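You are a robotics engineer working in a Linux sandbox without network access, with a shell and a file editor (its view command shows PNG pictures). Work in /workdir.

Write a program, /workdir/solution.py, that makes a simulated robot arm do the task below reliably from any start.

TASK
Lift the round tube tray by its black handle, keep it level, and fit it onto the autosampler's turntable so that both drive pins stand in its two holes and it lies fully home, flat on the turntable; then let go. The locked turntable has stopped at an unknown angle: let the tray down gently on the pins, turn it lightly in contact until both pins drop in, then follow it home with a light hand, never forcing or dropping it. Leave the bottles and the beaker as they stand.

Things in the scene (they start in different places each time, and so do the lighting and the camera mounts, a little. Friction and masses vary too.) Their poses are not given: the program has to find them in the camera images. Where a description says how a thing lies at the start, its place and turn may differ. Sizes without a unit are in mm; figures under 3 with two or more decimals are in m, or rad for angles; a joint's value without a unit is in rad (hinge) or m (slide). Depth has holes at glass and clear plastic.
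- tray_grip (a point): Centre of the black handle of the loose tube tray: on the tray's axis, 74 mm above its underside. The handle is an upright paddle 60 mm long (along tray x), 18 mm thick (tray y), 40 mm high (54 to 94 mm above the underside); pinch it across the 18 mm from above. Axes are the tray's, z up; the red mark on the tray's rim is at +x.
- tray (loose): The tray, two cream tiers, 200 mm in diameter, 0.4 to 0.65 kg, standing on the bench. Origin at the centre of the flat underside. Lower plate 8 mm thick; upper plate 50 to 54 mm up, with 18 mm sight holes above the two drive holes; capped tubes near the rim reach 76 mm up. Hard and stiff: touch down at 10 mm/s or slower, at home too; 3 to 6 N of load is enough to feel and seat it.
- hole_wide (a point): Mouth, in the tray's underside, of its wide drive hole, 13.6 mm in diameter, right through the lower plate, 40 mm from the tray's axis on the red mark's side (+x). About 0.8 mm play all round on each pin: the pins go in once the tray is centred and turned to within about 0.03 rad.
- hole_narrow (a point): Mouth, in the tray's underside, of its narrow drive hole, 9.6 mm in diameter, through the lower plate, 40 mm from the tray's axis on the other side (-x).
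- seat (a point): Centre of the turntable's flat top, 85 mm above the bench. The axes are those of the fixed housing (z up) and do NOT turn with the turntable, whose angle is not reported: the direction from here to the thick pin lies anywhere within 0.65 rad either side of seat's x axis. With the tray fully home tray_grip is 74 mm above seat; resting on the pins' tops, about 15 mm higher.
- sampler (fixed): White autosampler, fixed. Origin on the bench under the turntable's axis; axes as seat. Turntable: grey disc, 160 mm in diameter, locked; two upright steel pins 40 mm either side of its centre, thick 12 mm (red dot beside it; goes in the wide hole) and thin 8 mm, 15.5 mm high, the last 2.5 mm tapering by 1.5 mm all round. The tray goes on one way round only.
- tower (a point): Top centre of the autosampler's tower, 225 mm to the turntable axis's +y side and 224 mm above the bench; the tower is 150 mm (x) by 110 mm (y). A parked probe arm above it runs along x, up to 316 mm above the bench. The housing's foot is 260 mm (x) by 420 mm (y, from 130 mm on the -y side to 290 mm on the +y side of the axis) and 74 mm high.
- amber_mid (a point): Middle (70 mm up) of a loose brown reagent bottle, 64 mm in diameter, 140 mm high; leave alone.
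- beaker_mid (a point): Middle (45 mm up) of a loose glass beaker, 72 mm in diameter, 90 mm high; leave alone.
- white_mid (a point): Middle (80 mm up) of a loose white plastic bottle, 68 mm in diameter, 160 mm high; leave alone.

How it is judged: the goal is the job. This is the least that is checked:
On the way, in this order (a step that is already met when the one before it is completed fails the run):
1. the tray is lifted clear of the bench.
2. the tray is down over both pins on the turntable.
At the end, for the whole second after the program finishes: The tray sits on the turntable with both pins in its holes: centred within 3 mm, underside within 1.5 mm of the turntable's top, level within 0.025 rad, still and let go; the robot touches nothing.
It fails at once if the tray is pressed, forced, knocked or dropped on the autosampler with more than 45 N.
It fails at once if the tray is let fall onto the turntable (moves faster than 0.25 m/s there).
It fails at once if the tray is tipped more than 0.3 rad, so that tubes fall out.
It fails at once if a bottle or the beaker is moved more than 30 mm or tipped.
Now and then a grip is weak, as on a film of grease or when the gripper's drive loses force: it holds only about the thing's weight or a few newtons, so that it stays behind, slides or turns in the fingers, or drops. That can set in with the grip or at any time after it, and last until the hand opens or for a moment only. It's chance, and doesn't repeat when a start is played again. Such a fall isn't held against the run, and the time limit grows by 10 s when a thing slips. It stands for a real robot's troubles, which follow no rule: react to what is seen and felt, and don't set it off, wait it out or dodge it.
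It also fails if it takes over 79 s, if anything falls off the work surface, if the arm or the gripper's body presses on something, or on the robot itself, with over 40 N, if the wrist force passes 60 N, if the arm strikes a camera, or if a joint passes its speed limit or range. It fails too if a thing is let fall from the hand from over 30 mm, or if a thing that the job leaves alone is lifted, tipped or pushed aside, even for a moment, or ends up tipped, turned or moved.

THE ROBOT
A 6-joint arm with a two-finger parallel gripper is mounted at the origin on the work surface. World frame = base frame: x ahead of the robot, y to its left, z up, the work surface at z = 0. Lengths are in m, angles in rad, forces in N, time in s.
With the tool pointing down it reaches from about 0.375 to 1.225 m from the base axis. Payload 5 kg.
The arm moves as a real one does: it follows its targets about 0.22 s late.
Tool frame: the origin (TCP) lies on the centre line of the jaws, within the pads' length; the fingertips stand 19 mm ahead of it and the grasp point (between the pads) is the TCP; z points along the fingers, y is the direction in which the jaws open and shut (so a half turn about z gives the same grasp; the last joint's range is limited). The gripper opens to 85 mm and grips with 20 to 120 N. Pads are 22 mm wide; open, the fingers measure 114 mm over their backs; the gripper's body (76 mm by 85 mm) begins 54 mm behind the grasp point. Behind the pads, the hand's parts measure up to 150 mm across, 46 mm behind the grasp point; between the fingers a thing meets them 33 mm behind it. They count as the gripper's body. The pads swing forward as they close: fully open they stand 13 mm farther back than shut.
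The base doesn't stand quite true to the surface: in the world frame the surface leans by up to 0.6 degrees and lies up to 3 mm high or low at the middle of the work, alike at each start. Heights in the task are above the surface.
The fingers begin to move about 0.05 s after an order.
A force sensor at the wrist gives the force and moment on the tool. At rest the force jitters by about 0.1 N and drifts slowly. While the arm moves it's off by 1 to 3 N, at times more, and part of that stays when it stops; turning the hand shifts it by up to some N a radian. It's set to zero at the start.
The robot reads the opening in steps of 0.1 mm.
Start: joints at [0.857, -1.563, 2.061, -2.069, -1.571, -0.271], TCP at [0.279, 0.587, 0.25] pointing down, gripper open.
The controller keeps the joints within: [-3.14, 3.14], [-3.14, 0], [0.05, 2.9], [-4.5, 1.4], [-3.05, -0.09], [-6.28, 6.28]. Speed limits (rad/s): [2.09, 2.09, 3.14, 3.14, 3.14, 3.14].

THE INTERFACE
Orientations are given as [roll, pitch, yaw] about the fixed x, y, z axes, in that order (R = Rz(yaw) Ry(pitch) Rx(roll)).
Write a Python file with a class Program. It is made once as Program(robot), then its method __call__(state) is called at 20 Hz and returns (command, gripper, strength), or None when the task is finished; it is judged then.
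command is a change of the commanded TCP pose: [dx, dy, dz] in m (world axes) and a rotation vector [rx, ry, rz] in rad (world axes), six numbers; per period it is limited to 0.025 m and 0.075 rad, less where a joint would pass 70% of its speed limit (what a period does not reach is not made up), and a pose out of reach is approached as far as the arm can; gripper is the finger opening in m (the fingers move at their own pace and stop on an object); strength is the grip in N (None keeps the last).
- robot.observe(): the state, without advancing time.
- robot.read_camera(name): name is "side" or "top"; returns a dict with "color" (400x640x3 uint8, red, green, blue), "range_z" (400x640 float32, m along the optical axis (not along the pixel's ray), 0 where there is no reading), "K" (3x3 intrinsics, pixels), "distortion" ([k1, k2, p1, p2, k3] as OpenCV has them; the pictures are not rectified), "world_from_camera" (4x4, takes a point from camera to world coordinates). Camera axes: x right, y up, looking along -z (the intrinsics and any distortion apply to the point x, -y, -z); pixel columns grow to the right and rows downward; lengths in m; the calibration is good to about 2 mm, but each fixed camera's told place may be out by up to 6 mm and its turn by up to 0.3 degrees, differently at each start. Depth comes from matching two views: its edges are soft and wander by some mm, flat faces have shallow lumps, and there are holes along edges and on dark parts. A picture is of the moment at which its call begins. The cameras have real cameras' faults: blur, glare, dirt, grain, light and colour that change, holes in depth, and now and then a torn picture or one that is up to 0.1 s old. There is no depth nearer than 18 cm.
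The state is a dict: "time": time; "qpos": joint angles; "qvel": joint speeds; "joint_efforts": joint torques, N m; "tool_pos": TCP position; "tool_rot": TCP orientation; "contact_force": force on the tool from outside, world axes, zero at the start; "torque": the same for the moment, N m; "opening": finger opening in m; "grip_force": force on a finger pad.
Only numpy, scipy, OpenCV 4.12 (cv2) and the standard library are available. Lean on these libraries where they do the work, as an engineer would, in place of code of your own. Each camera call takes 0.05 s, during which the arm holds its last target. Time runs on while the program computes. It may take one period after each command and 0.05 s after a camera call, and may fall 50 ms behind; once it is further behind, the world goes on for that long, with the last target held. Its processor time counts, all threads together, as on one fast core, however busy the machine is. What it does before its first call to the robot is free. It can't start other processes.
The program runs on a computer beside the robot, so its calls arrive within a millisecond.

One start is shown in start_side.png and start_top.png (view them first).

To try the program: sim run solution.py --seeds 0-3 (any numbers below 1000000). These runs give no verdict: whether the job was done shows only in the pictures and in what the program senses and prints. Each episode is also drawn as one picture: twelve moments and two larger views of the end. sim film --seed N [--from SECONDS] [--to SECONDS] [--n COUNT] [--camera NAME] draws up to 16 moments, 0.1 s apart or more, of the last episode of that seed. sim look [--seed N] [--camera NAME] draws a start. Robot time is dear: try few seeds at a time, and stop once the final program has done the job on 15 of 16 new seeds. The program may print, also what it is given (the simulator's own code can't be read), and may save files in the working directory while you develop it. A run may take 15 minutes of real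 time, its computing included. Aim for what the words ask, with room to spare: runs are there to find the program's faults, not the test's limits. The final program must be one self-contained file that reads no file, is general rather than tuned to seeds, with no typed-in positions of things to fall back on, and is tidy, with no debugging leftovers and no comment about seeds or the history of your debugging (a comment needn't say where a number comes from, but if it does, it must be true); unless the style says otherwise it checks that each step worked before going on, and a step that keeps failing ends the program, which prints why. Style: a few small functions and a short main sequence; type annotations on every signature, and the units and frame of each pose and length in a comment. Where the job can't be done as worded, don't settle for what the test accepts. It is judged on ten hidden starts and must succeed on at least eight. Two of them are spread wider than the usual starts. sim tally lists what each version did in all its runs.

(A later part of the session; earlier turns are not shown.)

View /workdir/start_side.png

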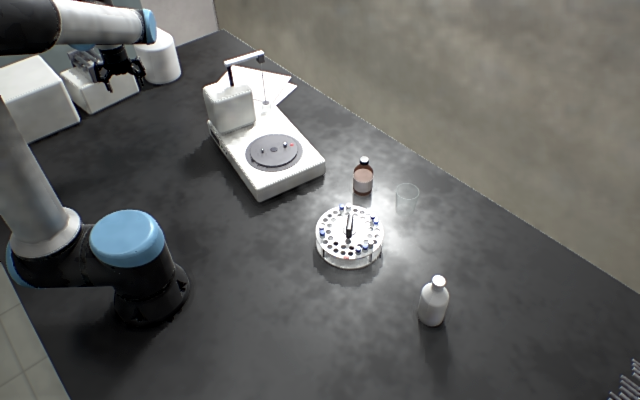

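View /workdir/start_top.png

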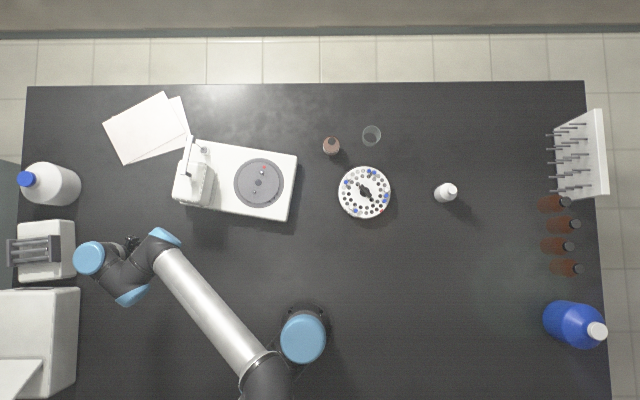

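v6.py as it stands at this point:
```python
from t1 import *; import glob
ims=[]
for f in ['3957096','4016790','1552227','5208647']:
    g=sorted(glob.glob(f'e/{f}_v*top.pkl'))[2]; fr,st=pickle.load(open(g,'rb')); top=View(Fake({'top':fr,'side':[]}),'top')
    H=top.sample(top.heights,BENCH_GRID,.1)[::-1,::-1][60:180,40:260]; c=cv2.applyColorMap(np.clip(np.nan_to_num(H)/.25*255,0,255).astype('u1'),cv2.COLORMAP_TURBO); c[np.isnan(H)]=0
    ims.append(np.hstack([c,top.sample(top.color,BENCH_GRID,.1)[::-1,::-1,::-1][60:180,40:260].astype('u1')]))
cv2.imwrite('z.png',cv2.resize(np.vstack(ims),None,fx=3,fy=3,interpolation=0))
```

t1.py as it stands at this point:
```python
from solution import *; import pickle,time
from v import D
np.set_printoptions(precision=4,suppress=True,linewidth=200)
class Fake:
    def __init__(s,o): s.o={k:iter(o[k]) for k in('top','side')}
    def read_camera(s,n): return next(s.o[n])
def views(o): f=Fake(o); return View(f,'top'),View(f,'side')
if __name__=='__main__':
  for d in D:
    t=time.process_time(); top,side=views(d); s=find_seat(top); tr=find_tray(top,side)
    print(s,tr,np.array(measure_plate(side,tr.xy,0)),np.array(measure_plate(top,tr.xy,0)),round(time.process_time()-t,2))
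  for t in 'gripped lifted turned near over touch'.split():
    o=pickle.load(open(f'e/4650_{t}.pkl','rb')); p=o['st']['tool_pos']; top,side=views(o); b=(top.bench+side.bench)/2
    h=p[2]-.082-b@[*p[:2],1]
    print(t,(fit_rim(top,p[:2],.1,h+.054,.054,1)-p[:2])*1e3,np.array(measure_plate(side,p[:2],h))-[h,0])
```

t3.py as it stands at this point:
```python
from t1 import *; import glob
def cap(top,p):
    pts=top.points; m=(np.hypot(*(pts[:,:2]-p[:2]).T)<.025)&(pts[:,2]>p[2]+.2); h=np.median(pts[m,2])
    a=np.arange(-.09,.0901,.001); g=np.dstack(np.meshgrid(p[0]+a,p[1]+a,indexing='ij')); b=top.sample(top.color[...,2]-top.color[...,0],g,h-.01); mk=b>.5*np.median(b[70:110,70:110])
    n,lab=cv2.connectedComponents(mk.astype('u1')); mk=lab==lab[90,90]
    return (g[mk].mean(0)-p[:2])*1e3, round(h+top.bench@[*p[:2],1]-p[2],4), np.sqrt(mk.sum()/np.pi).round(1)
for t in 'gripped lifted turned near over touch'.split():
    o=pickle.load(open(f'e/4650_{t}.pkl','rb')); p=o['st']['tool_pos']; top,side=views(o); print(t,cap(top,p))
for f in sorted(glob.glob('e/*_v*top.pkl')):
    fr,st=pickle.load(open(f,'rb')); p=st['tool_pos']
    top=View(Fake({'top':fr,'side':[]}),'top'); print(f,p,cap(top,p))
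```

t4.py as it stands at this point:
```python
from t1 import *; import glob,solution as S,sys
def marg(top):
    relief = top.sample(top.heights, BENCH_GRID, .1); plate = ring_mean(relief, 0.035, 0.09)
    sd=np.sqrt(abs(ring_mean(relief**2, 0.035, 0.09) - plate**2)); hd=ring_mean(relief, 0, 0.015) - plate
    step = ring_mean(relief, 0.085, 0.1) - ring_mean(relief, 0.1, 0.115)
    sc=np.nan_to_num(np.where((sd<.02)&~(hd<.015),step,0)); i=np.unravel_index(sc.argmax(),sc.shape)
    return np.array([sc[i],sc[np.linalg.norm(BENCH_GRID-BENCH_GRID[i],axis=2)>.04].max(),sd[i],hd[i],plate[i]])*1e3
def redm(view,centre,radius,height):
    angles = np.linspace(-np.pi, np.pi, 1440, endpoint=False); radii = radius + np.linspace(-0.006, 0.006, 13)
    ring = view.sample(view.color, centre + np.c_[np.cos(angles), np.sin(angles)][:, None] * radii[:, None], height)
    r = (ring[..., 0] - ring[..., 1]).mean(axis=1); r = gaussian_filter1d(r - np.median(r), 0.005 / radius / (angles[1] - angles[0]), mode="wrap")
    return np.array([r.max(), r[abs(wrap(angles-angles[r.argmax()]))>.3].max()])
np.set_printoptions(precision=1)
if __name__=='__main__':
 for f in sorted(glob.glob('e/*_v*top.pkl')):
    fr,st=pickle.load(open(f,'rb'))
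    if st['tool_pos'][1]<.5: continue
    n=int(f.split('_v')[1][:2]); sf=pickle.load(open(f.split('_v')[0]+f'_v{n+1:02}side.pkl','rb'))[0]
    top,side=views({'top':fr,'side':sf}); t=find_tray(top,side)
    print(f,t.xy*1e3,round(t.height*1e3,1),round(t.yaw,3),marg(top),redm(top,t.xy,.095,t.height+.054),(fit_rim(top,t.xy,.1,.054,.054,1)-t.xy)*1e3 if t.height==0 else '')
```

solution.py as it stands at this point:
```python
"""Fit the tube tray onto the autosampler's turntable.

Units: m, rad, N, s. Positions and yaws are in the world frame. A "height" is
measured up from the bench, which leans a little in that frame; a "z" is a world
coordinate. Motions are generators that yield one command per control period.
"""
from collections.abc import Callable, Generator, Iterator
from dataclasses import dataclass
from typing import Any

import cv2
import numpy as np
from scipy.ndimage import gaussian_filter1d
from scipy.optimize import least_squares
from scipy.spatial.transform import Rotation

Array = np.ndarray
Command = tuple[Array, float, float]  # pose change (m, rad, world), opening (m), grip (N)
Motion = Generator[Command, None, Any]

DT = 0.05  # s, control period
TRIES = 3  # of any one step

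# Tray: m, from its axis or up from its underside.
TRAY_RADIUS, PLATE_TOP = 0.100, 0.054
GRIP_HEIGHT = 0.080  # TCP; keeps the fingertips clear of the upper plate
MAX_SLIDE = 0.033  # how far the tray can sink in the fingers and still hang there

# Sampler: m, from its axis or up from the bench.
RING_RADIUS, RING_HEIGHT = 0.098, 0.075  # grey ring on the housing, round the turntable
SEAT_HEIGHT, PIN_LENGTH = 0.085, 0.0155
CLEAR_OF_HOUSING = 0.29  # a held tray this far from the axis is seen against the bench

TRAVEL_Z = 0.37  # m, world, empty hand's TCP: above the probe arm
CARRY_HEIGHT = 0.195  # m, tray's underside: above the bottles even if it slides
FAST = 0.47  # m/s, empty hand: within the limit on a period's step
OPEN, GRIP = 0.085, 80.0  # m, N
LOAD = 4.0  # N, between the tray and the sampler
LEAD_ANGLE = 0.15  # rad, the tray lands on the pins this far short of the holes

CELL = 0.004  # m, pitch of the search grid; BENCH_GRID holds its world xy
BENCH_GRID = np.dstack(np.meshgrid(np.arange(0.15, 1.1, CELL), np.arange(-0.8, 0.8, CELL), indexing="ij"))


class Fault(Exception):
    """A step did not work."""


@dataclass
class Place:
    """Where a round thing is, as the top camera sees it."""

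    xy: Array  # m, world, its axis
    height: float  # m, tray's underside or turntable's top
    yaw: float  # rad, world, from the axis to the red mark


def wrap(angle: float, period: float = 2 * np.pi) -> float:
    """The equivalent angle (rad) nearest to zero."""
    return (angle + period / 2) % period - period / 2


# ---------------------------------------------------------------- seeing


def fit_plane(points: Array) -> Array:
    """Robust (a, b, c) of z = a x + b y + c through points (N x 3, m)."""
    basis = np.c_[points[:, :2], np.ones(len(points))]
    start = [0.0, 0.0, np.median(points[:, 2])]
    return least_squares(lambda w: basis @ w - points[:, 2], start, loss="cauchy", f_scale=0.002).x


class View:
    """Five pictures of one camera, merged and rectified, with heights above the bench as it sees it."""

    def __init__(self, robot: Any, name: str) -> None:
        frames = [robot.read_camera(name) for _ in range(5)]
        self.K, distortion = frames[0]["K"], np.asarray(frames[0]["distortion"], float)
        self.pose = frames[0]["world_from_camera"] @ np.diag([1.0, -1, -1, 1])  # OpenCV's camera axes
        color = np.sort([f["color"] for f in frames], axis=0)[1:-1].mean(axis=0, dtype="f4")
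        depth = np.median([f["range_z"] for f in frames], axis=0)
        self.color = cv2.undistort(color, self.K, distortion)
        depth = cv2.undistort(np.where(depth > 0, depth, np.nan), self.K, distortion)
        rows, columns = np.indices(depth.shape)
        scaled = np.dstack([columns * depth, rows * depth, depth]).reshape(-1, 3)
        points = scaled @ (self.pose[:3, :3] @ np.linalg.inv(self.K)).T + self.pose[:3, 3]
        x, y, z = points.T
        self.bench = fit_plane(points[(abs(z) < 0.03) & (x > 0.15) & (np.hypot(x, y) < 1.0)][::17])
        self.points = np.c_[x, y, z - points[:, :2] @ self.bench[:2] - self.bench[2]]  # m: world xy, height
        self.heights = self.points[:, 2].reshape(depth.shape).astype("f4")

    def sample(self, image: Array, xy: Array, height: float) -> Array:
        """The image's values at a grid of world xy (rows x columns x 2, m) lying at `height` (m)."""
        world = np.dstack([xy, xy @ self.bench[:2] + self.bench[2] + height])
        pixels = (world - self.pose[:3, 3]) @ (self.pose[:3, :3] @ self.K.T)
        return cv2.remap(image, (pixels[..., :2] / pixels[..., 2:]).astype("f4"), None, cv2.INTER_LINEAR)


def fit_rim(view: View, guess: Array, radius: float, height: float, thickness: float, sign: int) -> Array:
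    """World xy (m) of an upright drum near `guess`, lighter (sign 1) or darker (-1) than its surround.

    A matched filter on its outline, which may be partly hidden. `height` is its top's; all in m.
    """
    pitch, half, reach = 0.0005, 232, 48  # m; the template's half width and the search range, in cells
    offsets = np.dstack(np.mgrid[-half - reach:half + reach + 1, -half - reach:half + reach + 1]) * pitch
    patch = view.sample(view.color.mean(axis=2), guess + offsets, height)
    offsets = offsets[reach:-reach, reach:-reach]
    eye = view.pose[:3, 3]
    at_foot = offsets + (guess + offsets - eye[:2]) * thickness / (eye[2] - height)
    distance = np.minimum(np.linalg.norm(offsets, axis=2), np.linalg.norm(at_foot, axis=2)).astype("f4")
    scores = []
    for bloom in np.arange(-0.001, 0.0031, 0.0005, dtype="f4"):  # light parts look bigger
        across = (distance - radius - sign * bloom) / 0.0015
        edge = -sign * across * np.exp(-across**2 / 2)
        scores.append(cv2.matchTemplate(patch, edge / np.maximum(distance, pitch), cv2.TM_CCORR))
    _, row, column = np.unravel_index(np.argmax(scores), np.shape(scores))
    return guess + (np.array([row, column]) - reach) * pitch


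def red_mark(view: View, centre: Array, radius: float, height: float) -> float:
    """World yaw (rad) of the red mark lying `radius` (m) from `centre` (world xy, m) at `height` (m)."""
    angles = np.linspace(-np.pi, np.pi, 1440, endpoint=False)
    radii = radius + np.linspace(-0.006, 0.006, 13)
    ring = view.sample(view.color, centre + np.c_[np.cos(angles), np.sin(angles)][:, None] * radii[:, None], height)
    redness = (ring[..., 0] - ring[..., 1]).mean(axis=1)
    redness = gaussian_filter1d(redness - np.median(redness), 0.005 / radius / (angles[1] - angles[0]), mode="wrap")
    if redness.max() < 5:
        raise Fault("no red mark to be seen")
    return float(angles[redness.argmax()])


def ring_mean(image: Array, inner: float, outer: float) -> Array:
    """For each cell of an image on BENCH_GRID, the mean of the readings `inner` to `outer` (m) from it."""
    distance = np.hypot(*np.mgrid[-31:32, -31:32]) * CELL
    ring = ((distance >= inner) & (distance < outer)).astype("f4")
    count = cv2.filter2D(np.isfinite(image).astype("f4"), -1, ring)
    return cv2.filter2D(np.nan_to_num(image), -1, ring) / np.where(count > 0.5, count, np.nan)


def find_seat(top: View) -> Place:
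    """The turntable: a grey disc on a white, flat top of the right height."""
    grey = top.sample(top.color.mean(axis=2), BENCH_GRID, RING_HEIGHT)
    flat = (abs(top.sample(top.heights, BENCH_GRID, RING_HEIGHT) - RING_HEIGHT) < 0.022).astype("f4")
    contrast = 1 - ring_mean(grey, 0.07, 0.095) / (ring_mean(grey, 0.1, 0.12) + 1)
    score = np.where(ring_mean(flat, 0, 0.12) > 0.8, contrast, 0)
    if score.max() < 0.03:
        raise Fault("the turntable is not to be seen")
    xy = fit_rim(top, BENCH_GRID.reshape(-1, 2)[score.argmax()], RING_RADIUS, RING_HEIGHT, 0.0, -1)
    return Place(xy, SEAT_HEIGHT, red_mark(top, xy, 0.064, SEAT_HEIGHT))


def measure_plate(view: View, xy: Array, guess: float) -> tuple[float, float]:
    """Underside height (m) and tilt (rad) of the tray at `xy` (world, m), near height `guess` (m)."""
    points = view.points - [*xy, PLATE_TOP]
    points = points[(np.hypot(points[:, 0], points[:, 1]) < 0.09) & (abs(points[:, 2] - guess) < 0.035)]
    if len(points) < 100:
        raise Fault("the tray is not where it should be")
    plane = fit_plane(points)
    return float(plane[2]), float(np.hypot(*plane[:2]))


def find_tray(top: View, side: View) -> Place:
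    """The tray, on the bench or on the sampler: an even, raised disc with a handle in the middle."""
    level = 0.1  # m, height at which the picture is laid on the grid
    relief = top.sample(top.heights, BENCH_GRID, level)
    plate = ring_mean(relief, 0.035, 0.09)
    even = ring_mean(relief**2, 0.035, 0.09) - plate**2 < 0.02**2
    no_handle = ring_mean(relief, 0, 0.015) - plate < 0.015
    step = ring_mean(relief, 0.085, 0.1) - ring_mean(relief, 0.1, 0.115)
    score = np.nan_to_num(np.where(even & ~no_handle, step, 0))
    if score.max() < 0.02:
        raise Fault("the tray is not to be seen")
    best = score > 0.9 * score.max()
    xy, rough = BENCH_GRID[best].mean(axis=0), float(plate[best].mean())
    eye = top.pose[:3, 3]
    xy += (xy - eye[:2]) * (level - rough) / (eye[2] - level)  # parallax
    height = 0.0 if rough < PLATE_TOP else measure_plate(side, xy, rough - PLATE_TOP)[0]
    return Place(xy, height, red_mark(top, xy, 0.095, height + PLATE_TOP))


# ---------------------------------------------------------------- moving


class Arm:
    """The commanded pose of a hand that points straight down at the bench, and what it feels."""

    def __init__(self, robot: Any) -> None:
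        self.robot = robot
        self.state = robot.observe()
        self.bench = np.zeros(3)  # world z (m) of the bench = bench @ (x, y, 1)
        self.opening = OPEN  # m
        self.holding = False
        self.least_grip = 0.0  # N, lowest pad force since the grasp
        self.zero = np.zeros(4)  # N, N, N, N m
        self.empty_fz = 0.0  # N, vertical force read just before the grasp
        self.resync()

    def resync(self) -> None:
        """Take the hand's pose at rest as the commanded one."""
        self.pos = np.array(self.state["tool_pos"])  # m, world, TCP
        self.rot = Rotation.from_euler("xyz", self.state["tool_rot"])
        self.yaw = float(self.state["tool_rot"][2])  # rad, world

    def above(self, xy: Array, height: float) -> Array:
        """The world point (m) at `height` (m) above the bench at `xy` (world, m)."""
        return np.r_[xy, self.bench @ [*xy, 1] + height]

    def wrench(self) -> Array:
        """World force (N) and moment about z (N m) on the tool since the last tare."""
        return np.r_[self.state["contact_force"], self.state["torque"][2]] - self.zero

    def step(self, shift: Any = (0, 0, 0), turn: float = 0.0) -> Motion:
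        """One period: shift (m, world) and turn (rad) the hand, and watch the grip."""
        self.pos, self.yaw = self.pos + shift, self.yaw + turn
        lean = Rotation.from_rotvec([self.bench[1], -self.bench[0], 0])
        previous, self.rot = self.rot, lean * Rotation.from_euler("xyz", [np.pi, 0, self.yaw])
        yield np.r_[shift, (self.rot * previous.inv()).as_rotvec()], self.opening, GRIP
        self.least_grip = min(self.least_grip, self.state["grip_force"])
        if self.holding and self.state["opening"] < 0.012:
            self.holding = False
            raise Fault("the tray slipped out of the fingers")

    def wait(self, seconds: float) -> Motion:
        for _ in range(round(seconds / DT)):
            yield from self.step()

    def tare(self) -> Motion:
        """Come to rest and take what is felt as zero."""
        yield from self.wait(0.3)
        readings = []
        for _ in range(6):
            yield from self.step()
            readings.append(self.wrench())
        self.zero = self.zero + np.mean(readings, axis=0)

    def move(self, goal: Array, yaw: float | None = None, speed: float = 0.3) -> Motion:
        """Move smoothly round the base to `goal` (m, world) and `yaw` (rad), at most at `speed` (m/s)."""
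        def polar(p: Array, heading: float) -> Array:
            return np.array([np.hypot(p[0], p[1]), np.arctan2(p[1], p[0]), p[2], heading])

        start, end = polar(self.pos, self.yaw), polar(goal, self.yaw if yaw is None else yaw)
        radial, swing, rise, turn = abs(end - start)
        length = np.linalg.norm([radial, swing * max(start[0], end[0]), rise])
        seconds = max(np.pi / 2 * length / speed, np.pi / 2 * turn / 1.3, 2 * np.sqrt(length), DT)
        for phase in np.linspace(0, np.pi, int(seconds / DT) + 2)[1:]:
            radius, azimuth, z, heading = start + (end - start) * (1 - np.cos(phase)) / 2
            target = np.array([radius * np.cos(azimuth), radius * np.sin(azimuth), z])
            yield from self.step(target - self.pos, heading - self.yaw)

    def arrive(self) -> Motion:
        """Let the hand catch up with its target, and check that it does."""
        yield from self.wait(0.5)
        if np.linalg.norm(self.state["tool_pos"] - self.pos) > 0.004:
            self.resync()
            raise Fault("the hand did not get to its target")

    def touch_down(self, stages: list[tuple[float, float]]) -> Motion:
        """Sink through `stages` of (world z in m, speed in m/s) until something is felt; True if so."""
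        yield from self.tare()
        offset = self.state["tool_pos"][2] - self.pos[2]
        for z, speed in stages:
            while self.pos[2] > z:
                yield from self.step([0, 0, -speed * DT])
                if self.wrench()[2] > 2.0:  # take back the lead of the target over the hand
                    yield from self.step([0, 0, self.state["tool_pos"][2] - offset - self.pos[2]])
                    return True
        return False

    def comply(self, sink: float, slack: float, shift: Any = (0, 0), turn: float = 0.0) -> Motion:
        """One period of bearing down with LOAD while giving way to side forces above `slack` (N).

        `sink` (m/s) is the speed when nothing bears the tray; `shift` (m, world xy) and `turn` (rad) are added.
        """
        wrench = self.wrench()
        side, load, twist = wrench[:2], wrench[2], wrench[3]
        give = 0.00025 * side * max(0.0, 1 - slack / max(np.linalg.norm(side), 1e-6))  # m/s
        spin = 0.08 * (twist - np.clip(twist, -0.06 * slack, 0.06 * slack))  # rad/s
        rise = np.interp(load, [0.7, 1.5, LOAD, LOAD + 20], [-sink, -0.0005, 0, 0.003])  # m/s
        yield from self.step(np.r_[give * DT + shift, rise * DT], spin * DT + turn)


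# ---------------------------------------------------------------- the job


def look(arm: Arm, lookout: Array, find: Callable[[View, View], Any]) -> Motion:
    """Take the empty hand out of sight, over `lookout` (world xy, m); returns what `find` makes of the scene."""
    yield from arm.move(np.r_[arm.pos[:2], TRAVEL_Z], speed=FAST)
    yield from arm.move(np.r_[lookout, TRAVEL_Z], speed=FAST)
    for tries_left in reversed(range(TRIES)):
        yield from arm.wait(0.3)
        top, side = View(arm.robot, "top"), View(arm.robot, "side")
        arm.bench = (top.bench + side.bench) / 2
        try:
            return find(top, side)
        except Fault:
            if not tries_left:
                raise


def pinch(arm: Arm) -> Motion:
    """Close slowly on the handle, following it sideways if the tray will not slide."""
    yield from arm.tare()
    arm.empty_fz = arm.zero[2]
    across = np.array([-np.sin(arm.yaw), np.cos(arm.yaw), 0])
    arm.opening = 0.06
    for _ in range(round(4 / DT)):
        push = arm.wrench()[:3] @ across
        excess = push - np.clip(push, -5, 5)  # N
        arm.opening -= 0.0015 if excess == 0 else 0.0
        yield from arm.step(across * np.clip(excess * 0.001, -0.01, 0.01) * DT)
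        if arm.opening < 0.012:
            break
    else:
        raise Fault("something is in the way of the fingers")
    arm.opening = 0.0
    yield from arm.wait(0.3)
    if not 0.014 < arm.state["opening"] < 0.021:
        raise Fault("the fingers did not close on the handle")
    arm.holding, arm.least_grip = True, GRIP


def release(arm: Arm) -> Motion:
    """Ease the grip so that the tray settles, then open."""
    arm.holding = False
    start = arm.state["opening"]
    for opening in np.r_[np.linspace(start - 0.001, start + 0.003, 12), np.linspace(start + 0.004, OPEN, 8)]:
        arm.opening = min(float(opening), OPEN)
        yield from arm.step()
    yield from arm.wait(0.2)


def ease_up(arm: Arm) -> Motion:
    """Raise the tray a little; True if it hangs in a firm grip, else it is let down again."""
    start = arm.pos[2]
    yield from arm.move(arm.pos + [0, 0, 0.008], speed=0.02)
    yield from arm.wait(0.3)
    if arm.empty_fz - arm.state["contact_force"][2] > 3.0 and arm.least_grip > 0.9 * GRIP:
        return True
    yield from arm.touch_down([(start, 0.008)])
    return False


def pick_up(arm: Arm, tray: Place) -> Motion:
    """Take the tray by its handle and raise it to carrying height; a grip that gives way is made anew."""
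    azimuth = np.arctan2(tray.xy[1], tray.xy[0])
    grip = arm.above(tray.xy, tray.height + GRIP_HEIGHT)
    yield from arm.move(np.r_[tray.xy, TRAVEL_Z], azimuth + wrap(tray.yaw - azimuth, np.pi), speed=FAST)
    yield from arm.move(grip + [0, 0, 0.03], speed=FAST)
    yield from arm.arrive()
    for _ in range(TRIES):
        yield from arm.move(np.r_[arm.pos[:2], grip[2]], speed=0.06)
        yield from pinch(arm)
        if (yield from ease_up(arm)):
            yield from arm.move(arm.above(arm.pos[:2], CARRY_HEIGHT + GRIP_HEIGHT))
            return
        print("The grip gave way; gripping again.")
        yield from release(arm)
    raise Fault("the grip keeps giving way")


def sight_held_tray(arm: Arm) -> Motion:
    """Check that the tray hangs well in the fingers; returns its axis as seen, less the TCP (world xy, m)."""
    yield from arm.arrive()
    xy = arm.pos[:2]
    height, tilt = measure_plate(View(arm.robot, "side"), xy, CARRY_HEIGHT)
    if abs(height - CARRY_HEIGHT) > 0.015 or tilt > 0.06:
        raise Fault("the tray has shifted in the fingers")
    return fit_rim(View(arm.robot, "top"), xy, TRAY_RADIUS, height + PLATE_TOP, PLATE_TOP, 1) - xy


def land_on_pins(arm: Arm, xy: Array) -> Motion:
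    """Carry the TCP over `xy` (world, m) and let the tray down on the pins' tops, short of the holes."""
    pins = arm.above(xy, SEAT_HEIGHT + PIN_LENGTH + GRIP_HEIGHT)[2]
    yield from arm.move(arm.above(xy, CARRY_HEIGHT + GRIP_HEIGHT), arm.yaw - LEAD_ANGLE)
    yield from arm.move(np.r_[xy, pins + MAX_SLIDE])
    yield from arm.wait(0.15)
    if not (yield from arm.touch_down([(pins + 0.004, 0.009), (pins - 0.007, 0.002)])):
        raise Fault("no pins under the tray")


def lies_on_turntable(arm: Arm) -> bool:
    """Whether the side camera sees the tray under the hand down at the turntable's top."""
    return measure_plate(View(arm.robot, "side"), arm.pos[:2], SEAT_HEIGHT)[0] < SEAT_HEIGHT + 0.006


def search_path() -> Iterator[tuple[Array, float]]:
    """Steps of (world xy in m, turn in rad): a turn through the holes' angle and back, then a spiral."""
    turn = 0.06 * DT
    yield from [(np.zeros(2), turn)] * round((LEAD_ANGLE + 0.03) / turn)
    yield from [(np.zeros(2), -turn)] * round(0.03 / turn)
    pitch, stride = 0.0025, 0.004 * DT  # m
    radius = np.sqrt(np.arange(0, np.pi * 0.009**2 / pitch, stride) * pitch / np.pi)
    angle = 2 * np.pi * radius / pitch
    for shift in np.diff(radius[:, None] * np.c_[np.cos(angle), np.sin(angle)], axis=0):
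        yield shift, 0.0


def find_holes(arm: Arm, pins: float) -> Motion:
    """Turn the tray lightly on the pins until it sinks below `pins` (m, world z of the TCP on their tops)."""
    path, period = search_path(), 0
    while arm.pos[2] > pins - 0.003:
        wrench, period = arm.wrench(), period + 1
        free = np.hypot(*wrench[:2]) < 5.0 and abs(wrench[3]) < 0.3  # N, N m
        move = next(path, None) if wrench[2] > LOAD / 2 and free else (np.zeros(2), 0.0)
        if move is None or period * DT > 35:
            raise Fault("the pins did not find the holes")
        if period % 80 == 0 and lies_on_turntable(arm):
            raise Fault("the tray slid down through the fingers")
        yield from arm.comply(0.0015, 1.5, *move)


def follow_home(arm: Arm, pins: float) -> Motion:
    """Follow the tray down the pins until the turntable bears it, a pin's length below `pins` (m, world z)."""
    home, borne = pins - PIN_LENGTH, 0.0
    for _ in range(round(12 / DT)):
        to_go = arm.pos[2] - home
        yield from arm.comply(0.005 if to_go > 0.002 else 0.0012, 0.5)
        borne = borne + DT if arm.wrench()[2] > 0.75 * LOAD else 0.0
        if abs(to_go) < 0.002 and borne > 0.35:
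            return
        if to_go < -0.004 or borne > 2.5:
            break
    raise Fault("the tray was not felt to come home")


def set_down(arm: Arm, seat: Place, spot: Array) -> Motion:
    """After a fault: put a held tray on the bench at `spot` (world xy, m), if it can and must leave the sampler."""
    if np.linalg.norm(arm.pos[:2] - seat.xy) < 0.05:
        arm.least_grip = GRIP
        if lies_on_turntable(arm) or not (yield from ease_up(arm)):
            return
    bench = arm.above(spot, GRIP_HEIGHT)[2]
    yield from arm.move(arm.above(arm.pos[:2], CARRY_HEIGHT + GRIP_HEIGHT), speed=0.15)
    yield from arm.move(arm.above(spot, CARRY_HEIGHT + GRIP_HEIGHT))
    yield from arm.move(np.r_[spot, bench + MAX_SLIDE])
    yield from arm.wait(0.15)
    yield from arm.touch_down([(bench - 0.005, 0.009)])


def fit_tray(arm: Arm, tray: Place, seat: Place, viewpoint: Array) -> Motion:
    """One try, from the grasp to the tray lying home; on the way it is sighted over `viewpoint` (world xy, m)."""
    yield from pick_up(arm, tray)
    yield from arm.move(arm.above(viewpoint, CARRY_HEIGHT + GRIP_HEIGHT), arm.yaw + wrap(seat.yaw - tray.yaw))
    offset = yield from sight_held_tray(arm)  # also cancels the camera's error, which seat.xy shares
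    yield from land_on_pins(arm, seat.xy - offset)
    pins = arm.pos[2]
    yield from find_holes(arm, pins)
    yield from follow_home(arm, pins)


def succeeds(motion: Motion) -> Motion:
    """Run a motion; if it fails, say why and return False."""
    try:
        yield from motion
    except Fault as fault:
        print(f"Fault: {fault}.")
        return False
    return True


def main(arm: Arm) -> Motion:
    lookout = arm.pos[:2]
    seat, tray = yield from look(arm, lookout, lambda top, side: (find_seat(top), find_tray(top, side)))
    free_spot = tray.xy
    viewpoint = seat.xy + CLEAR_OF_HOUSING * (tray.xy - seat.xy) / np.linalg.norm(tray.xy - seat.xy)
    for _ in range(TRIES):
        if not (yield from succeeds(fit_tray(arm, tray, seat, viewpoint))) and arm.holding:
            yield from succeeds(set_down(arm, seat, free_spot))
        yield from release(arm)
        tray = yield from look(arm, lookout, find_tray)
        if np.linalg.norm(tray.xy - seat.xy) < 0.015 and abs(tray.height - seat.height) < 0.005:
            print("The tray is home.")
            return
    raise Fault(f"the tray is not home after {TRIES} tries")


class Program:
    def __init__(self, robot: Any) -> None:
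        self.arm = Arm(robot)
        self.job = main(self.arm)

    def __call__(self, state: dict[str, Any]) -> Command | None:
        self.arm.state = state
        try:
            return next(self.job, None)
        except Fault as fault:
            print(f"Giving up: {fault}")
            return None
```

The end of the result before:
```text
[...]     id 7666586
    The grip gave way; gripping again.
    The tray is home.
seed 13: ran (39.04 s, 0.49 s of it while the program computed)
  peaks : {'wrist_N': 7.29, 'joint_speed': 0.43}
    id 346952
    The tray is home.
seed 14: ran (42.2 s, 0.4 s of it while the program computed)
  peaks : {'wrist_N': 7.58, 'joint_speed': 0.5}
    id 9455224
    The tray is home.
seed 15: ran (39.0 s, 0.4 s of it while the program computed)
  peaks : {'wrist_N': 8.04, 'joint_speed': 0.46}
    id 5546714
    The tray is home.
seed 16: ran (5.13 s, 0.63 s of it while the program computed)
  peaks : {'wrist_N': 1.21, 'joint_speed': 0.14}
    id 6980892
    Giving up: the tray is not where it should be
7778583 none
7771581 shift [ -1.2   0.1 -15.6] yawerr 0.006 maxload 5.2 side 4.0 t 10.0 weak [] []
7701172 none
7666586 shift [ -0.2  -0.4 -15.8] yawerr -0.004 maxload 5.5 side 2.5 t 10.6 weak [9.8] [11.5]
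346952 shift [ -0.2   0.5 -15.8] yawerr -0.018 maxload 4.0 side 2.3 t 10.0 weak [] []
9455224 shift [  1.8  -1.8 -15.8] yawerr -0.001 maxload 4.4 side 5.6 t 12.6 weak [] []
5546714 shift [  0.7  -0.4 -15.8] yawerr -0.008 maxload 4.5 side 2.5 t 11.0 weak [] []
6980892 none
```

```bash
cd /workdir; grep -A6 -E 'id (7778583|7701172|6980892)' out.txt; cat > v6.py <<'E'
from t4 import *; import glob
ims=[]
for f in ['7778583','7701172','6980892']:
    g=sorted(glob.glob(f'e/{f}_v*top.pkl'))[0]; fr,st=pickle.load(open(g,'rb')); top=View(Fake({'top':fr,'side':[]}),'top')
    H=top.sample(top.heights,BENCH_GRID,.1); print(marg(top))
    plate = ring_mean(H, 0.035, 0.09); sd=np.sqrt(abs(ring_mean(H**2, 0.035, 0.09) - plate**2)); hd=ring_mean(H, 0, 0.015) - plate
    step = ring_mean(H, 0.085, 0.1) - ring_mean(H, 0.1, 0.115); sc=np.nan_to_num(np.where((sd<.02)&~(hd<.015),step,0)); print(BENCH_GRID[sc>.9*sc.max()])
    c=cv2.applyColorMap(np.clip(np.nan_to_num(H)/.25*255,0,255).astype('u1'),cv2.COLORMAP_TURBO); c[np.isnan(H)]=0; c[sc>.02]=(255,0,255)
    ims.append(np.hstack([c[::-1,::-1],top.sample(top.color,BENCH_GRID,.1)[::-1,::-1,::-1].astype('u1')]))
cv2.imwrite('z.png',cv2.resize(np.vstack(ims),None,fx=2,fy=2,interpolation=0))
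E
python3 v6.py
```

View /workdir/z.png

```text
    id 7778583
       0.0 look [0.2785 0.5873 0.2503] 1.128
       find_seat Place(xy=array([0.5845, 0.17  ]), height=0.085, yaw=0.4101523742186677)
       find_tray Place(xy=array([ 0.8943, -0.1632]), height=0.0, yaw=3.023782929080176)
       1.1 pick_up [0.2786 0.5874 0.3693] 1.128
       8.3 pinch [ 0.8943 -0.1632  0.0876] -0.118
    Fault: the fingers did not close on the handle.
--
    id 7701172
       0.0 look [0.2785 0.5874 0.2504] 1.128
       find_seat Place(xy=array([0.502, 0.19 ]), height=0.085, yaw=-0.6981317007977319)
       find_seat Place(xy=array([0.502, 0.19 ]), height=0.085, yaw=-0.6937683776677459)
       find_seat Place(xy=array([0.502 , 0.1895]), height=0.085, yaw=-0.6894050545377599)
    Giving up: no red mark to be seen
       3.0  [0.2785 0.5873 0.37  ] 1.128
--
    id 6980892
       0.0 look [0.2785 0.5873 0.2503] 1.128
       find_seat Place(xy=array([0.548, 0.176]), height=0.085, yaw=0.06544984694978728)
       find_seat Place(xy=array([0.548 , 0.1755]), height=0.085, yaw=0.07853981633974483)
       find_seat Place(xy=array([0.548, 0.176]), height=0.085, yaw=0.06981317007977328)
    Giving up: the tray is not where it should be
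       3.1  [0.2785 0.5873 0.37  ] 1.128
[114.5  36.3   6.2  19.9   1.6]
[[ 0.9 -0.2]
 [ 0.9 -0.2]
 [ 0.9 -0.2]
 [ 0.9 -0.2]
 [ 0.9 -0.2]
 [ 0.9 -0.2]
 [ 0.9 -0.2]
 [ 0.9 -0.2]
 [ 0.9 -0.2]
 [ 0.9 -0.2]
 [ 0.9 -0.2]
 [ 0.9 -0.1]
 [ 0.9 -0.1]
 [ 0.9 -0.1]
 [ 0.9 -0.2]
 [ 0.9 -0.2]
 [ 0.9 -0.2]
 [ 0.9 -0.1]
 [ 0.9 -0.1]
 [ 0.9 -0.1]]
[36.5  1.  11.9 34.2 42.9]
[[ 0.6 -0.4]
 [ 0.6 -0.3]
 [ 0.6 -0.3]
 [ 0.6 -0.4]
 [ 0.6 -0.3]
 [ 0.6 -0.3]]
[221.1  36.5   8.2  17.5 713.4]
[[0.1 0.5]]
```

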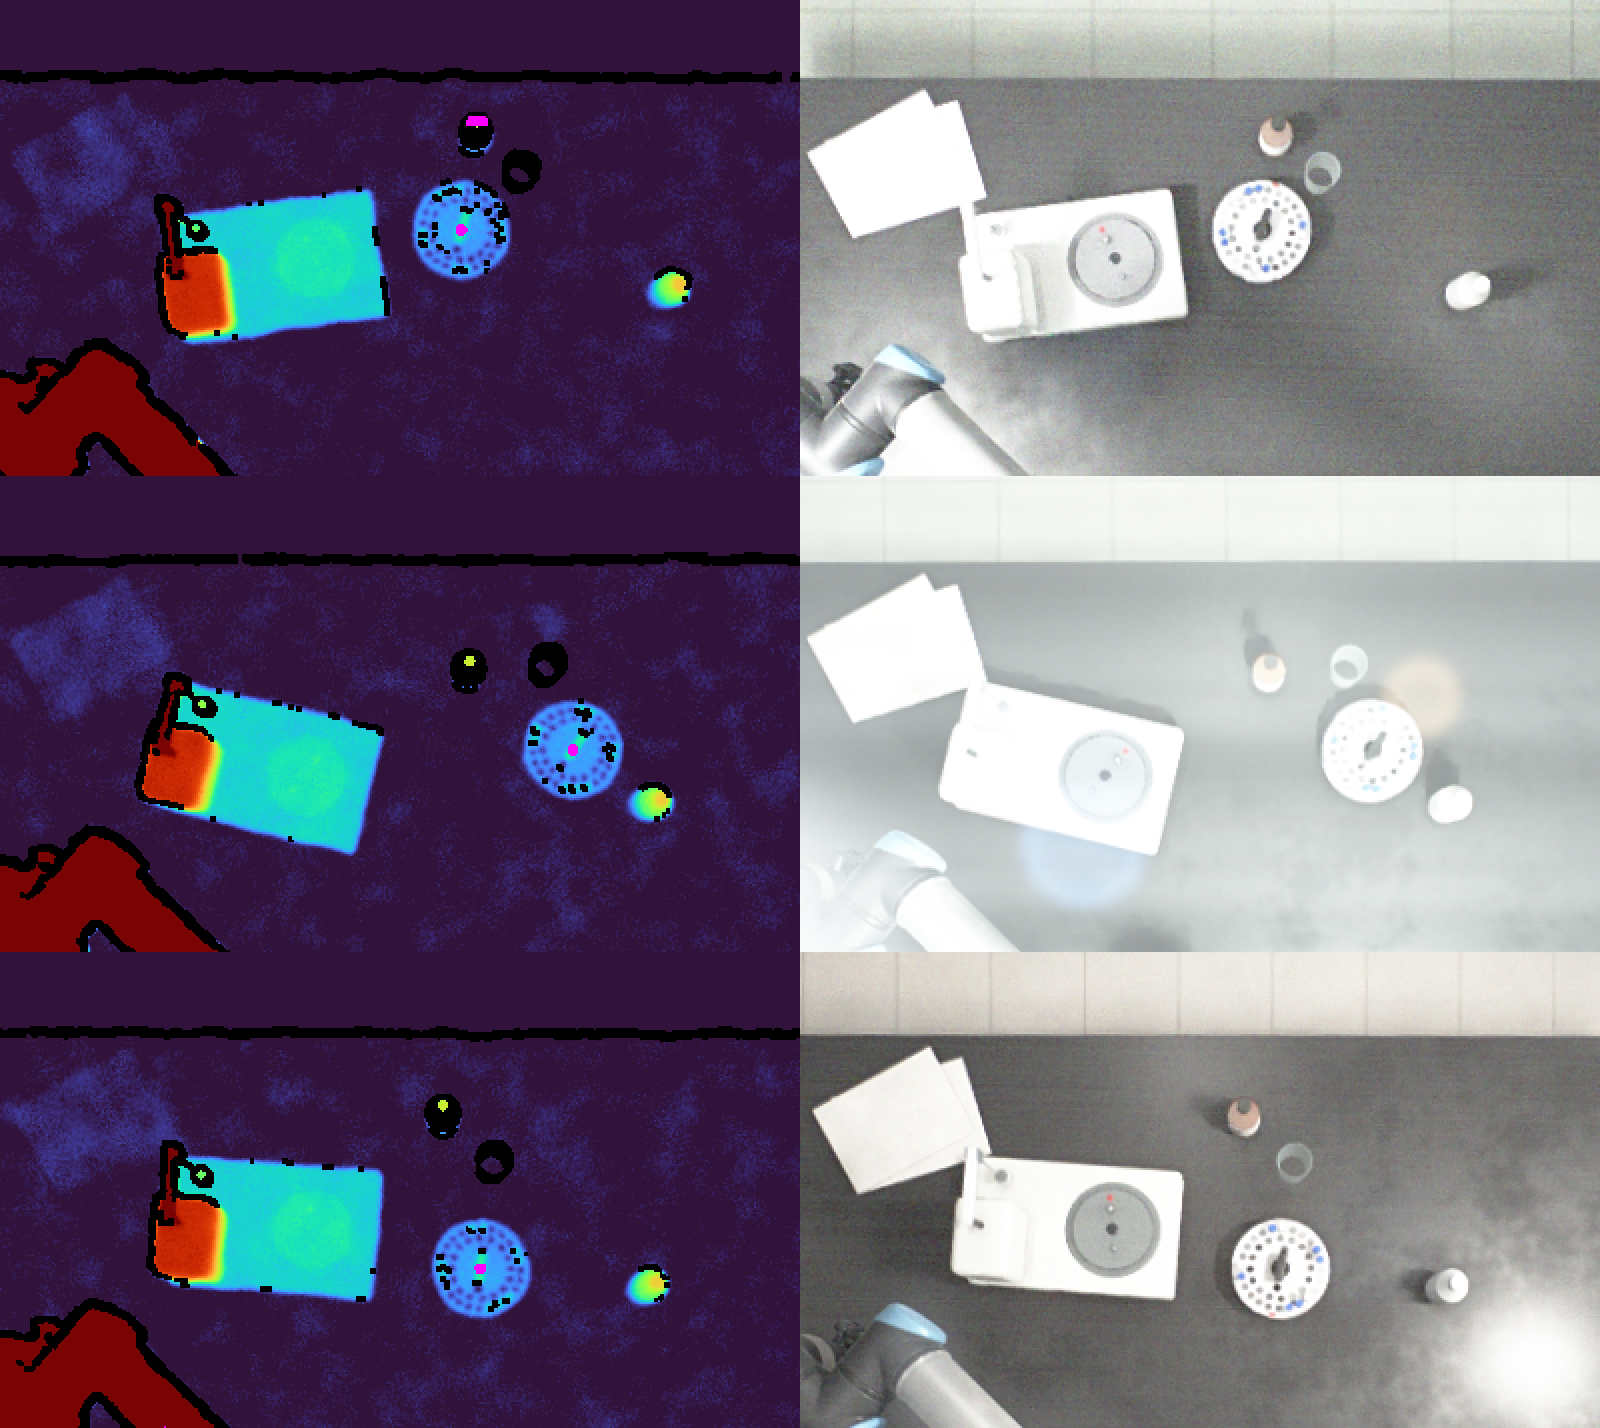

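```bash
cd /workdir; mkdir -p s; cat > probe2.py <<'E'
import numpy as np, pickle, time
class Program:
    def __init__(s, robot): s.r=robot
    def __call__(s, st):
        out={n:[s.r.read_camera(n) for _ in range(5)] for n in('top','side')}
        i=time.time_ns()//1000%10**8; print('id',i)
        pickle.dump(out,open(f'/workdir/s/{i}.pkl','wb'))
E
sim run probe2.py --seeds 100-131 | grep -c id
python3 - <<'E'
import glob,pickle,shutil
for i,d in enumerate(sorted(glob.glob('d/p*.pkl'))): shutil.copy(d,f's/d{i}.pkl')
for f in sorted(glob.glob('e/*_v*top.pkl')):
    fr,st=pickle.load(open(f,'rb')); n=int(f.split('_v')[1][:2])
    if st['tool_pos'][1]<.5 or (n>1 and f[2:9] in('7778583','7701172','6980892')): continue
    sf=pickle.load(open(f.split('_v')[0]+f'_v{n+1:02}side.pkl','rb'))[0]
    pickle.dump({'top':fr,'side':sf},open('s/e'+f[2:].split('top')[0]+'.pkl','wb'))
s=open('solution.py').read()
def rep(a,b):
    global s
    assert a in s,a
    s=s.replace(a,b)
def block(a,b,new):
    global s
    i=s.index(a); j=s.index(b); s=s[:i]+new+s[j:]
rep("\n\nclass Fault","ANGLES = np.linspace(-np.pi, np.pi, 1440, endpoint=False)  # rad, world yaws searched for red marks\n\n\nclass Fault")
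block("def red_mark(","def ring_mean",'''def redness(view: View, centre: Array, radius: float, height: float) -> Array:
    """For each of ANGLES, how much redder than its neighbours a circle is (`centre` in world xy; all in m)."""
    radii = radius + np.linspace(-0.006, 0.006, 13)
    ring = view.sample(view.color, centre + np.c_[np.cos(ANGLES), np.sin(ANGLES)][:, None] * radii[:, None], height)
    red = (ring[..., 0] - ring[..., 1]).mean(axis=1)
    width = 0.005 / radius / (ANGLES[1] - ANGLES[0])  # samples
    return gaussian_filter1d(red, width, mode="wrap") - median_filter(red, round(12 * width), mode="wrap")


''')
rep("import gaussian_filter1d","import gaussian_filter1d, median_filter")
rep("    return Place(xy, SEAT_HEIGHT, red_mark(top, xy, 0.064, SEAT_HEIGHT))",'''    red = redness(top, xy, 0.064, SEAT_HEIGHT)
    if red.max() < 4:
        raise Fault("the turntable's red dot is not to be seen")
    return Place(xy, SEAT_HEIGHT, float(ANGLES[red.argmax()]))''')
rep("def find_tray(",'''def find_handle(view: View, xy: Array, height: float) -> tuple[Array, float]:
    """Centre (world xy, m) and axis (world yaw, rad) of the handle of a tray near `xy`, at `height` (m)."""
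    points = view.points - [*xy, height]
    points = points[(np.hypot(points[:, 0], points[:, 1]) < 0.055) & (abs(points[:, 2] - HANDLE_TOP) < 0.012), :2]
    if len(points) < 10:
        raise Fault("the tray's handle is not to be seen")
    axis = np.linalg.eigh(np.cov(points.T))[1][:, -1]
    return xy + points.mean(axis=0), float(np.arctan2(axis[1], axis[0]))


def tray_yaw(top: View, side: View, xy: Array, height: float) -> float:
    """World yaw (rad) of the tray at `xy` (world, m) and `height` (m): the handle's end with the red mark."""
    red = redness(top, xy, 0.095, height + PLATE_TOP)
    red += redness(side, find_handle(side, xy, height)[0], 0.095, height + PLATE_TOP)  # glare seldom blinds both
    red[abs(wrap(ANGLES - find_handle(top, xy, height)[1], np.pi)) > 0.2] = 0
    yaw = float(ANGLES[red.argmax()])
    if red.max() < max(2.0, 1.5 * red[abs(wrap(ANGLES - yaw)) > 1].max()):
        raise Fault("the tray's red mark is not to be seen")
    return yaw


def find_tray(''')
rep("TRAY_RADIUS, PLATE_TOP = 0.100, 0.054","TRAY_RADIUS, PLATE_TOP, HANDLE_TOP = 0.100, 0.054, 0.094")
rep("BENCH_GRID, level)\n","BENCH_GRID, level).clip(-0.01, None)\n")
rep("    no_handle =","    raised = (plate > 0.03) & (plate < SEAT_HEIGHT + HANDLE_TOP)\n    no_handle =")
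rep("even & ~no_handle","even & raised & ~no_handle")
rep("red_mark(top, xy, 0.095, height + PLATE_TOP)","tray_yaw(top, side, xy, height)")
open('solution.py','w').write(s)
E
cat > t5.py <<'E'
from t1 import *; import glob,sys
from multiprocessing import Pool
np.set_printoptions(precision=1)
def one(f):
    top,side=views(pickle.load(open(f,'rb'))); o=f[2:-4].ljust(13)
    try:
        t=find_tray(top,side); ax=find_handle(top,t.xy,t.height); sh=find_handle(side,t.xy,t.height)
        rt=redness(top,t.xy,.095,t.height+.054); rs=redness(side,sh[0],.095,t.height+.054)
        a=abs(wrap(ANGLES-t.yaw))<.15; b=abs(wrap(ANGLES-t.yaw-np.pi))<.25
        o+=f"{t.xy*1e3} {t.height*1e3:.0f} ax {wrap(t.yaw-ax[1],np.pi):.2f} dyaw {wrap(t.yaw-ANGLES[rt.argmax()]):.2f} top {rt[a].max():.1f}/{rt[b].max():.1f} side {rs[a].max():.1f}/{rs[b].max():.1f} h {(ax[0]-t.xy)*1e3} {(sh[0]-t.xy)*1e3}"
        if t.height==0:
            s=find_seat(top); r=redness(top,s.xy,.064,.085); o+=f" seat {s.xy*1e3} {s.yaw:.2f} {r.max():.0f}/{r[abs(wrap(ANGLES-s.yaw))>.3].max():.0f}"
    except Fault as e: o+=' FAULT '+str(e)
    return o
if __name__=='__main__': print('\n'.join(Pool(4).map(one,sorted(glob.glob('s/*.pkl')))))
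E
python3 t5.py
```

```text
32
13102234     [ 527.3 -202.6] 0 ax 0.03 dyaw 0.01 top 33.4/0.6 side 17.9/0.0 h [-0.4 -2.8] [-11.5   4.7] seat [576.5 134.5] 0.17 60/4
13659582     [ 561.1 -213.2] 0 ax 0.03 dyaw -0.00 top 37.0/1.0 side 12.2/1.4 h [-3.4  2.5] [-0.6 10.6] seat [551. 161.] 0.16 54/2
14156438     [ 564.9 -247.6] 0 ax -0.07 dyaw -0.00 top 35.1/0.8 side 4.9/0.1 h [-4.1  2. ] [ 9.5 -6.3] seat [564.5 155. ] 0.28 33/0
14683472     [ 420.6 -170.5] 0 ax 0.06 dyaw -0.02 top 40.5/1.7 side 22.3/0.1 h [-1.9  3.1] [ -4.6 -13.6] seat [564.5 153. ] -0.57 69/2
23246441     [ 529.9 -360.6] 0 ax 0.08 dyaw 0.03 top 29.8/0.6 side 26.0/0.2 h [-3.3  1. ] [-21.8   3.2] seat [585.5 218. ] 0.31 51/0
23368889     [ 608.1 -169.5] 0 ax -0.09 dyaw -0.03 top 29.1/0.3 side 40.1/0.9 h [-3.4 -0.3] [0.1 0.8] seat [569.5 189. ] -0.68 47/0
24260448     [ 438.9 -204.3] 0 ax -0.09 dyaw -0.02 top 21.3/0.3 side 31.0/0.9 h [1.3 0.5] [-2.5 -1.8] seat [497.5 230. ] -0.24 40/0
24893031     [ 517.1 -148.8] 0 ax -0.06 dyaw 0.02 top 36.9/0.6 side 32.6/1.6 h [-3.4 -1.5] [-10.7  -8.9] seat [509. 164.] -0.03 48/0
32818881     [ 473.2 -198.3] 0 ax -0.09 dyaw -0.01 top 14.8/1.4 side 27.1/1.3 h [-1.   0.9] [-7.1 -0.9] seat [555.5 188. ] -0.59 68/1
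33701464     [ 591.6 -280.3] 0 ax 0.08 dyaw -0.02 top 29.2/0.8 side 33.5/1.5 h [-1.3 -0.3] [-3.9 -8.8] seat [527.5 164.5] 0.55 54/0
34079843     [ 408.1 -379.3] 0 ax -0.20 dyaw 0.01 top 39.2/0.5 side 41.8/1.0 h [-3.7 -0.5] [ -2.2 -12.3] seat [539.5 154. ] 0.29 54/1
34398079     [515.6 -98.4] 0 ax 0.15 dyaw -0.01 top 43.6/0.1 side 8.3/0.0 h [-5.4 -1. ] [-3.6 -6. ] seat [551.5 200.5] -0.73 66/1
3738393      [ 379.6 -294. ] 0 ax 0.01 dyaw -0.02 top 18.9/0.8 side 44.4/0.1 h [-1.2  0.9] [ 6.7 -7.3] seat [509.5 232. ] 0.24 51/1
3757472      [ 446.8 -308. ] 0 ax 0.01 dyaw -0.01 top 33.6/1.9 side 7.8/0.8 h [-2.6  2.5] [ -1. -10.] seat [574.  161.5] -0.07 50/1
4484515      [ 374.9 -198.3] 0 ax 0.07 dyaw -0.01 top 38.3/0.9 side 12.4/1.0 h [-3.3  0.7] [ 6.  -6.1] seat [580.  233.5] -0.10 56/0
5350623      [ 486.2 -166. ] 0 ax 0.04 dyaw 0.02 top 22.0/0.1 side 27.8/0.1 h [-0.2  0.6] [ 1.9 -4.4] seat [583.5 221.5] 0.15 42/0
65187712     [ 574.  -152.5] 0 ax 0.10 dyaw 0.01 top 44.6/0.3 side 21.5/0.3 h [-3.5 -1.7] [-4.   8.7] seat [572. 190.] 0.40 44/2
65324563     [ 422.2 -327.9] 0 ax 0.03 dyaw 0.02 top 18.1/1.1 side 23.3/1.2 h [2.3 2. ] [-13.4  -6.4] seat [529.  175.5] 0.65 45/1
65698433     [ 624.8 -140.3] 0 ax 0.02 dyaw -0.01 top 26.7/0.1 side 14.6/0.5 h [-3.8 -3.1] [-9.2 -3.6] seat [587.  175.5] -0.23 51/0
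65736393     [ 512.5 -259.1] 0 ax 0.01 dyaw 0.01 top 28.9/0.4 side 11.0/0.7 h [-1.6  0.4] [-12.7 -17.6] seat [519.  204.5] 0.14 40/1
74392768     [ 518.5 -269.6] 0 ax -0.02 dyaw 0.01 top 40.8/0.4 side 9.5/0.0 h [-2.5 -0.5] [-4.1 -3.8] seat [567. 212.] -0.35 55/0
75087025     [ 507.9 -139.5] 0 ax -0.04 dyaw 0.00 top 29.1/0.9 side 0.2/1.4 h [-2.4 -0.2] [-14.8 -16.8] seat [566.5 250. ] -0.14 39/0
75499787     [ 534.3 -160.6] 0 ax -0.05 dyaw -0.00 top 15.2/1.7 side 21.6/2.0 h [-3.   0.3] [-10.   10.1] seat [560.5 177.5] 0.09 49/1
75530238     [ 540.4 -346.2] 0 ax -0.05 dyaw 0.03 top 42.1/0.6 side 40.8/0.3 h [-1.1  2.2] [-1.8  0.8] seat [589.  139.5] 0.59 57/0
84253924     [ 348.1 -345. ] 0 ax 0.04 dyaw -0.03 top 13.0/1.5 side 33.2/0.6 h [-2.  -0.2] [ 0.9 17.4] seat [544. 212.] 0.04 43/1
84482518     [ 496.9 -205. ] 0 ax 0.01 dyaw -0.01 top 34.8/1.2 side 45.0/0.3 h [0.1 2.8] [6.1 8. ] seat [573. 198.] -0.41 37/0
84918266     [ 556.8 -277.1] 0 ax -0.04 dyaw -0.01 top 30.9/0.4 side 4.7/0.2 h [0.2 5.4] [13.3 -7.8] seat [568.5 190. ] -0.33 51/0
85289029     [ 543.8 -259.1] 0 ax -0.03 dyaw 0.00 top 33.6/1.1 side 13.1/0.8 h [-4.3 -0.1] [0.2 6.2] seat [513.5 147. ] 0.42 58/0
94266350     [ 490.9 -164.8] 0 ax -0.07 dyaw -0.01 top 46.1/0.5 side 10.7/0.4 h [-3.9  0.6] [ -8.3 -16.3] seat [511.5 231.5] -0.78 55/1
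94572474     [ 452.6 -245.5] 0 ax -0.06 dyaw 0.00 top 37.0/0.3 side 23.6/0.3 h [-0.5  2.3] [1.9 7.6] seat [559.5 144.5] 0.25 54/0
94726698     [ 560.6 -194. ] 0 ax -0.06 dyaw 0.02 top 40.8/0.2 side 46.0/0.0 h [-1.1  1. ] [-9.6 -2.2] seat [513. 158.] -0.01 73/0
94900025     [ 327.3 -331.5] 0 ax 0.09 dyaw 0.00 top 25.7/1.5 side 25.1/1.0 h [-1.2  0.8] [-0.4 -7. ] seat [562. 198.] -0.48 26/3
d0           [522.5 -94.4] 0 ax 0.10 dyaw -0.01 top 23.6/0.9 side 39.9/0.2 h [-5.5  0.2] [-14.1  -5.5] seat [562.  168.5] 0.17 51/0
d1           [ 630.8 -281.2] 0 ax -0.07 dyaw 0.00 top 30.0/0.9 side 2.1/1.6 h [-2.2  3.5] [-6.6  1.8] seat [531.  170.5] -0.07 45/2
d2           [ 504.8 -245.8] 0 ax 0.01 dyaw -0.01 top 35.8/1.2 side 12.5/4.5 h [-1.5 -0.4] [-0.6  1.5] seat [507. 157.] -0.48 51/1
d3           [ 532.4 -161.2] 0 ax -0.04 dyaw 0.03 top 30.9/1.0 side 45.3/1.1 h [-4.2  2.4] [  1.2 -19.9] seat [540.5 247. ] -0.02 59/1
d4           [ 519.8 -304.6] 0 ax 0.05 dyaw -0.03 top 18.3/1.3 side 46.7/3.1 h [-4.   1.6] [-2.4  4.7] seat [545.5 169. ] 0.58 57/3
d5           [ 470.2 -187.4] 0 ax 0.12 dyaw -0.02 top 24.0/1.1 side 21.8/6.8 h [-1.6  1. ] [-3.3 -3.3] seat [581.  190.5] -0.09 61/1
d6           [ 565. -308.] 0 ax 0.05 dyaw -0.03 top 22.8/1.3 side 11.7/0.7 h [-0.9  1.9] [-3.4 -3.4] seat [571.5 220. ] -0.69 65/1
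d7           [ 534.3 -202. ] 0 ax 0.05 dyaw -0.01 top 38.7/1.2 side 6.7/0.2 h [-2.6 -0.5] [-10.4   2.6] seat [555.5 228. ] -0.39 72/1
e346952_v01  [ 567.1 -156.5] 0 ax -0.05 dyaw -0.00 top 41.3/2.3 side 18.5/1.7 h [-2.  -1.9] [-16.7  -9.4] seat [583. 227.] -0.66 59/3
e346952_v06  [584.6 227.7] 84 ax 0.05 dyaw 0.04 top 44.4/0.4 side 38.4/0.2 h [-0.6 -0.6] [-16.2 -10.7]
e5546714_v01 [ 515.4 -227.1] 0 ax -0.03 dyaw 0.01 top 36.5/0.5 side 8.2/0.9 h [-2.8 -1.2] [-5.4 -7.6] seat [558.5 226. ] -0.14 53/1
e5546714_v06 [560.7 227.9] 85 ax -0.06 dyaw 0.04 top 27.4/0.5 side 27.9/0.4 h [-4.1 -2.1] [-1.4 -8.5]
e6980892_v01 [ 473.1 -166.6] 0 ax -0.10 dyaw -0.01 top 26.0/0.9 side 33.1/0.2 h [-4.3  3.1] [2.6 3.1] seat [548. 176.] 0.07 64/3
e7666586_v01 [ 566.7 -165.4] 0 ax 0.02 dyaw -0.02 top 22.2/0.8 side 26.5/0.6 h [-5.4  2.6] [-11.7  -3. ] seat [524.5 239.5] -0.37 54/0
e7666586_v06 [526.5 239.8] 83 ax 0.00 dyaw 0.04 top 26.7/0.5 side 22.2/0.6 h [-2.8 -2.1] [-15.2  -2.6]
e7701172_v01 [ 560.8 -356.7] 0 ax -0.03 dyaw -0.02 top 1.4/0.3 side 14.4/0.9 h [-0.8  1.7] [8.1 3. ] seat [502. 190.] -0.70 29/0
e7771581_v01 [ 405.1 -253.5] 0 ax -0.02 dyaw 0.01 top 39.8/0.3 side 29.7/1.3 h [-0.8 -0.3] [-4.7  1.9] seat [586. 162.] -0.17 47/1
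e7771581_v06 [588.7 160.7] 83 ax -0.03 dyaw 0.02 top 29.0/0.3 side 17.8/0.3 h [-4.1  0.3] [-9.3  2.9]
e7778583_v01 [ 651.  -126.8] 0 ax 0.01 dyaw 0.04 top 30.4/0.4 side 31.0/0.3 h [-3.3 -0.8] [-16.6  -2. ] seat [584.5 170. ] 0.41 50/2
e9455224_v01 [ 383.9 -272.8] 0 ax 0.02 dyaw -0.02 top 30.3/1.5 side 46.2/0.6 h [-1.8  0.5] [-1.3 -4.1] seat [570.5 181. ] 0.36 46/1
e9455224_v06 [569.8 182.3] 84 ax -0.08 dyaw 0.01 top 19.2/1.2 side 18.4/0.6 h [-1.5 -4. ] [ -1.6 -10.3]
```

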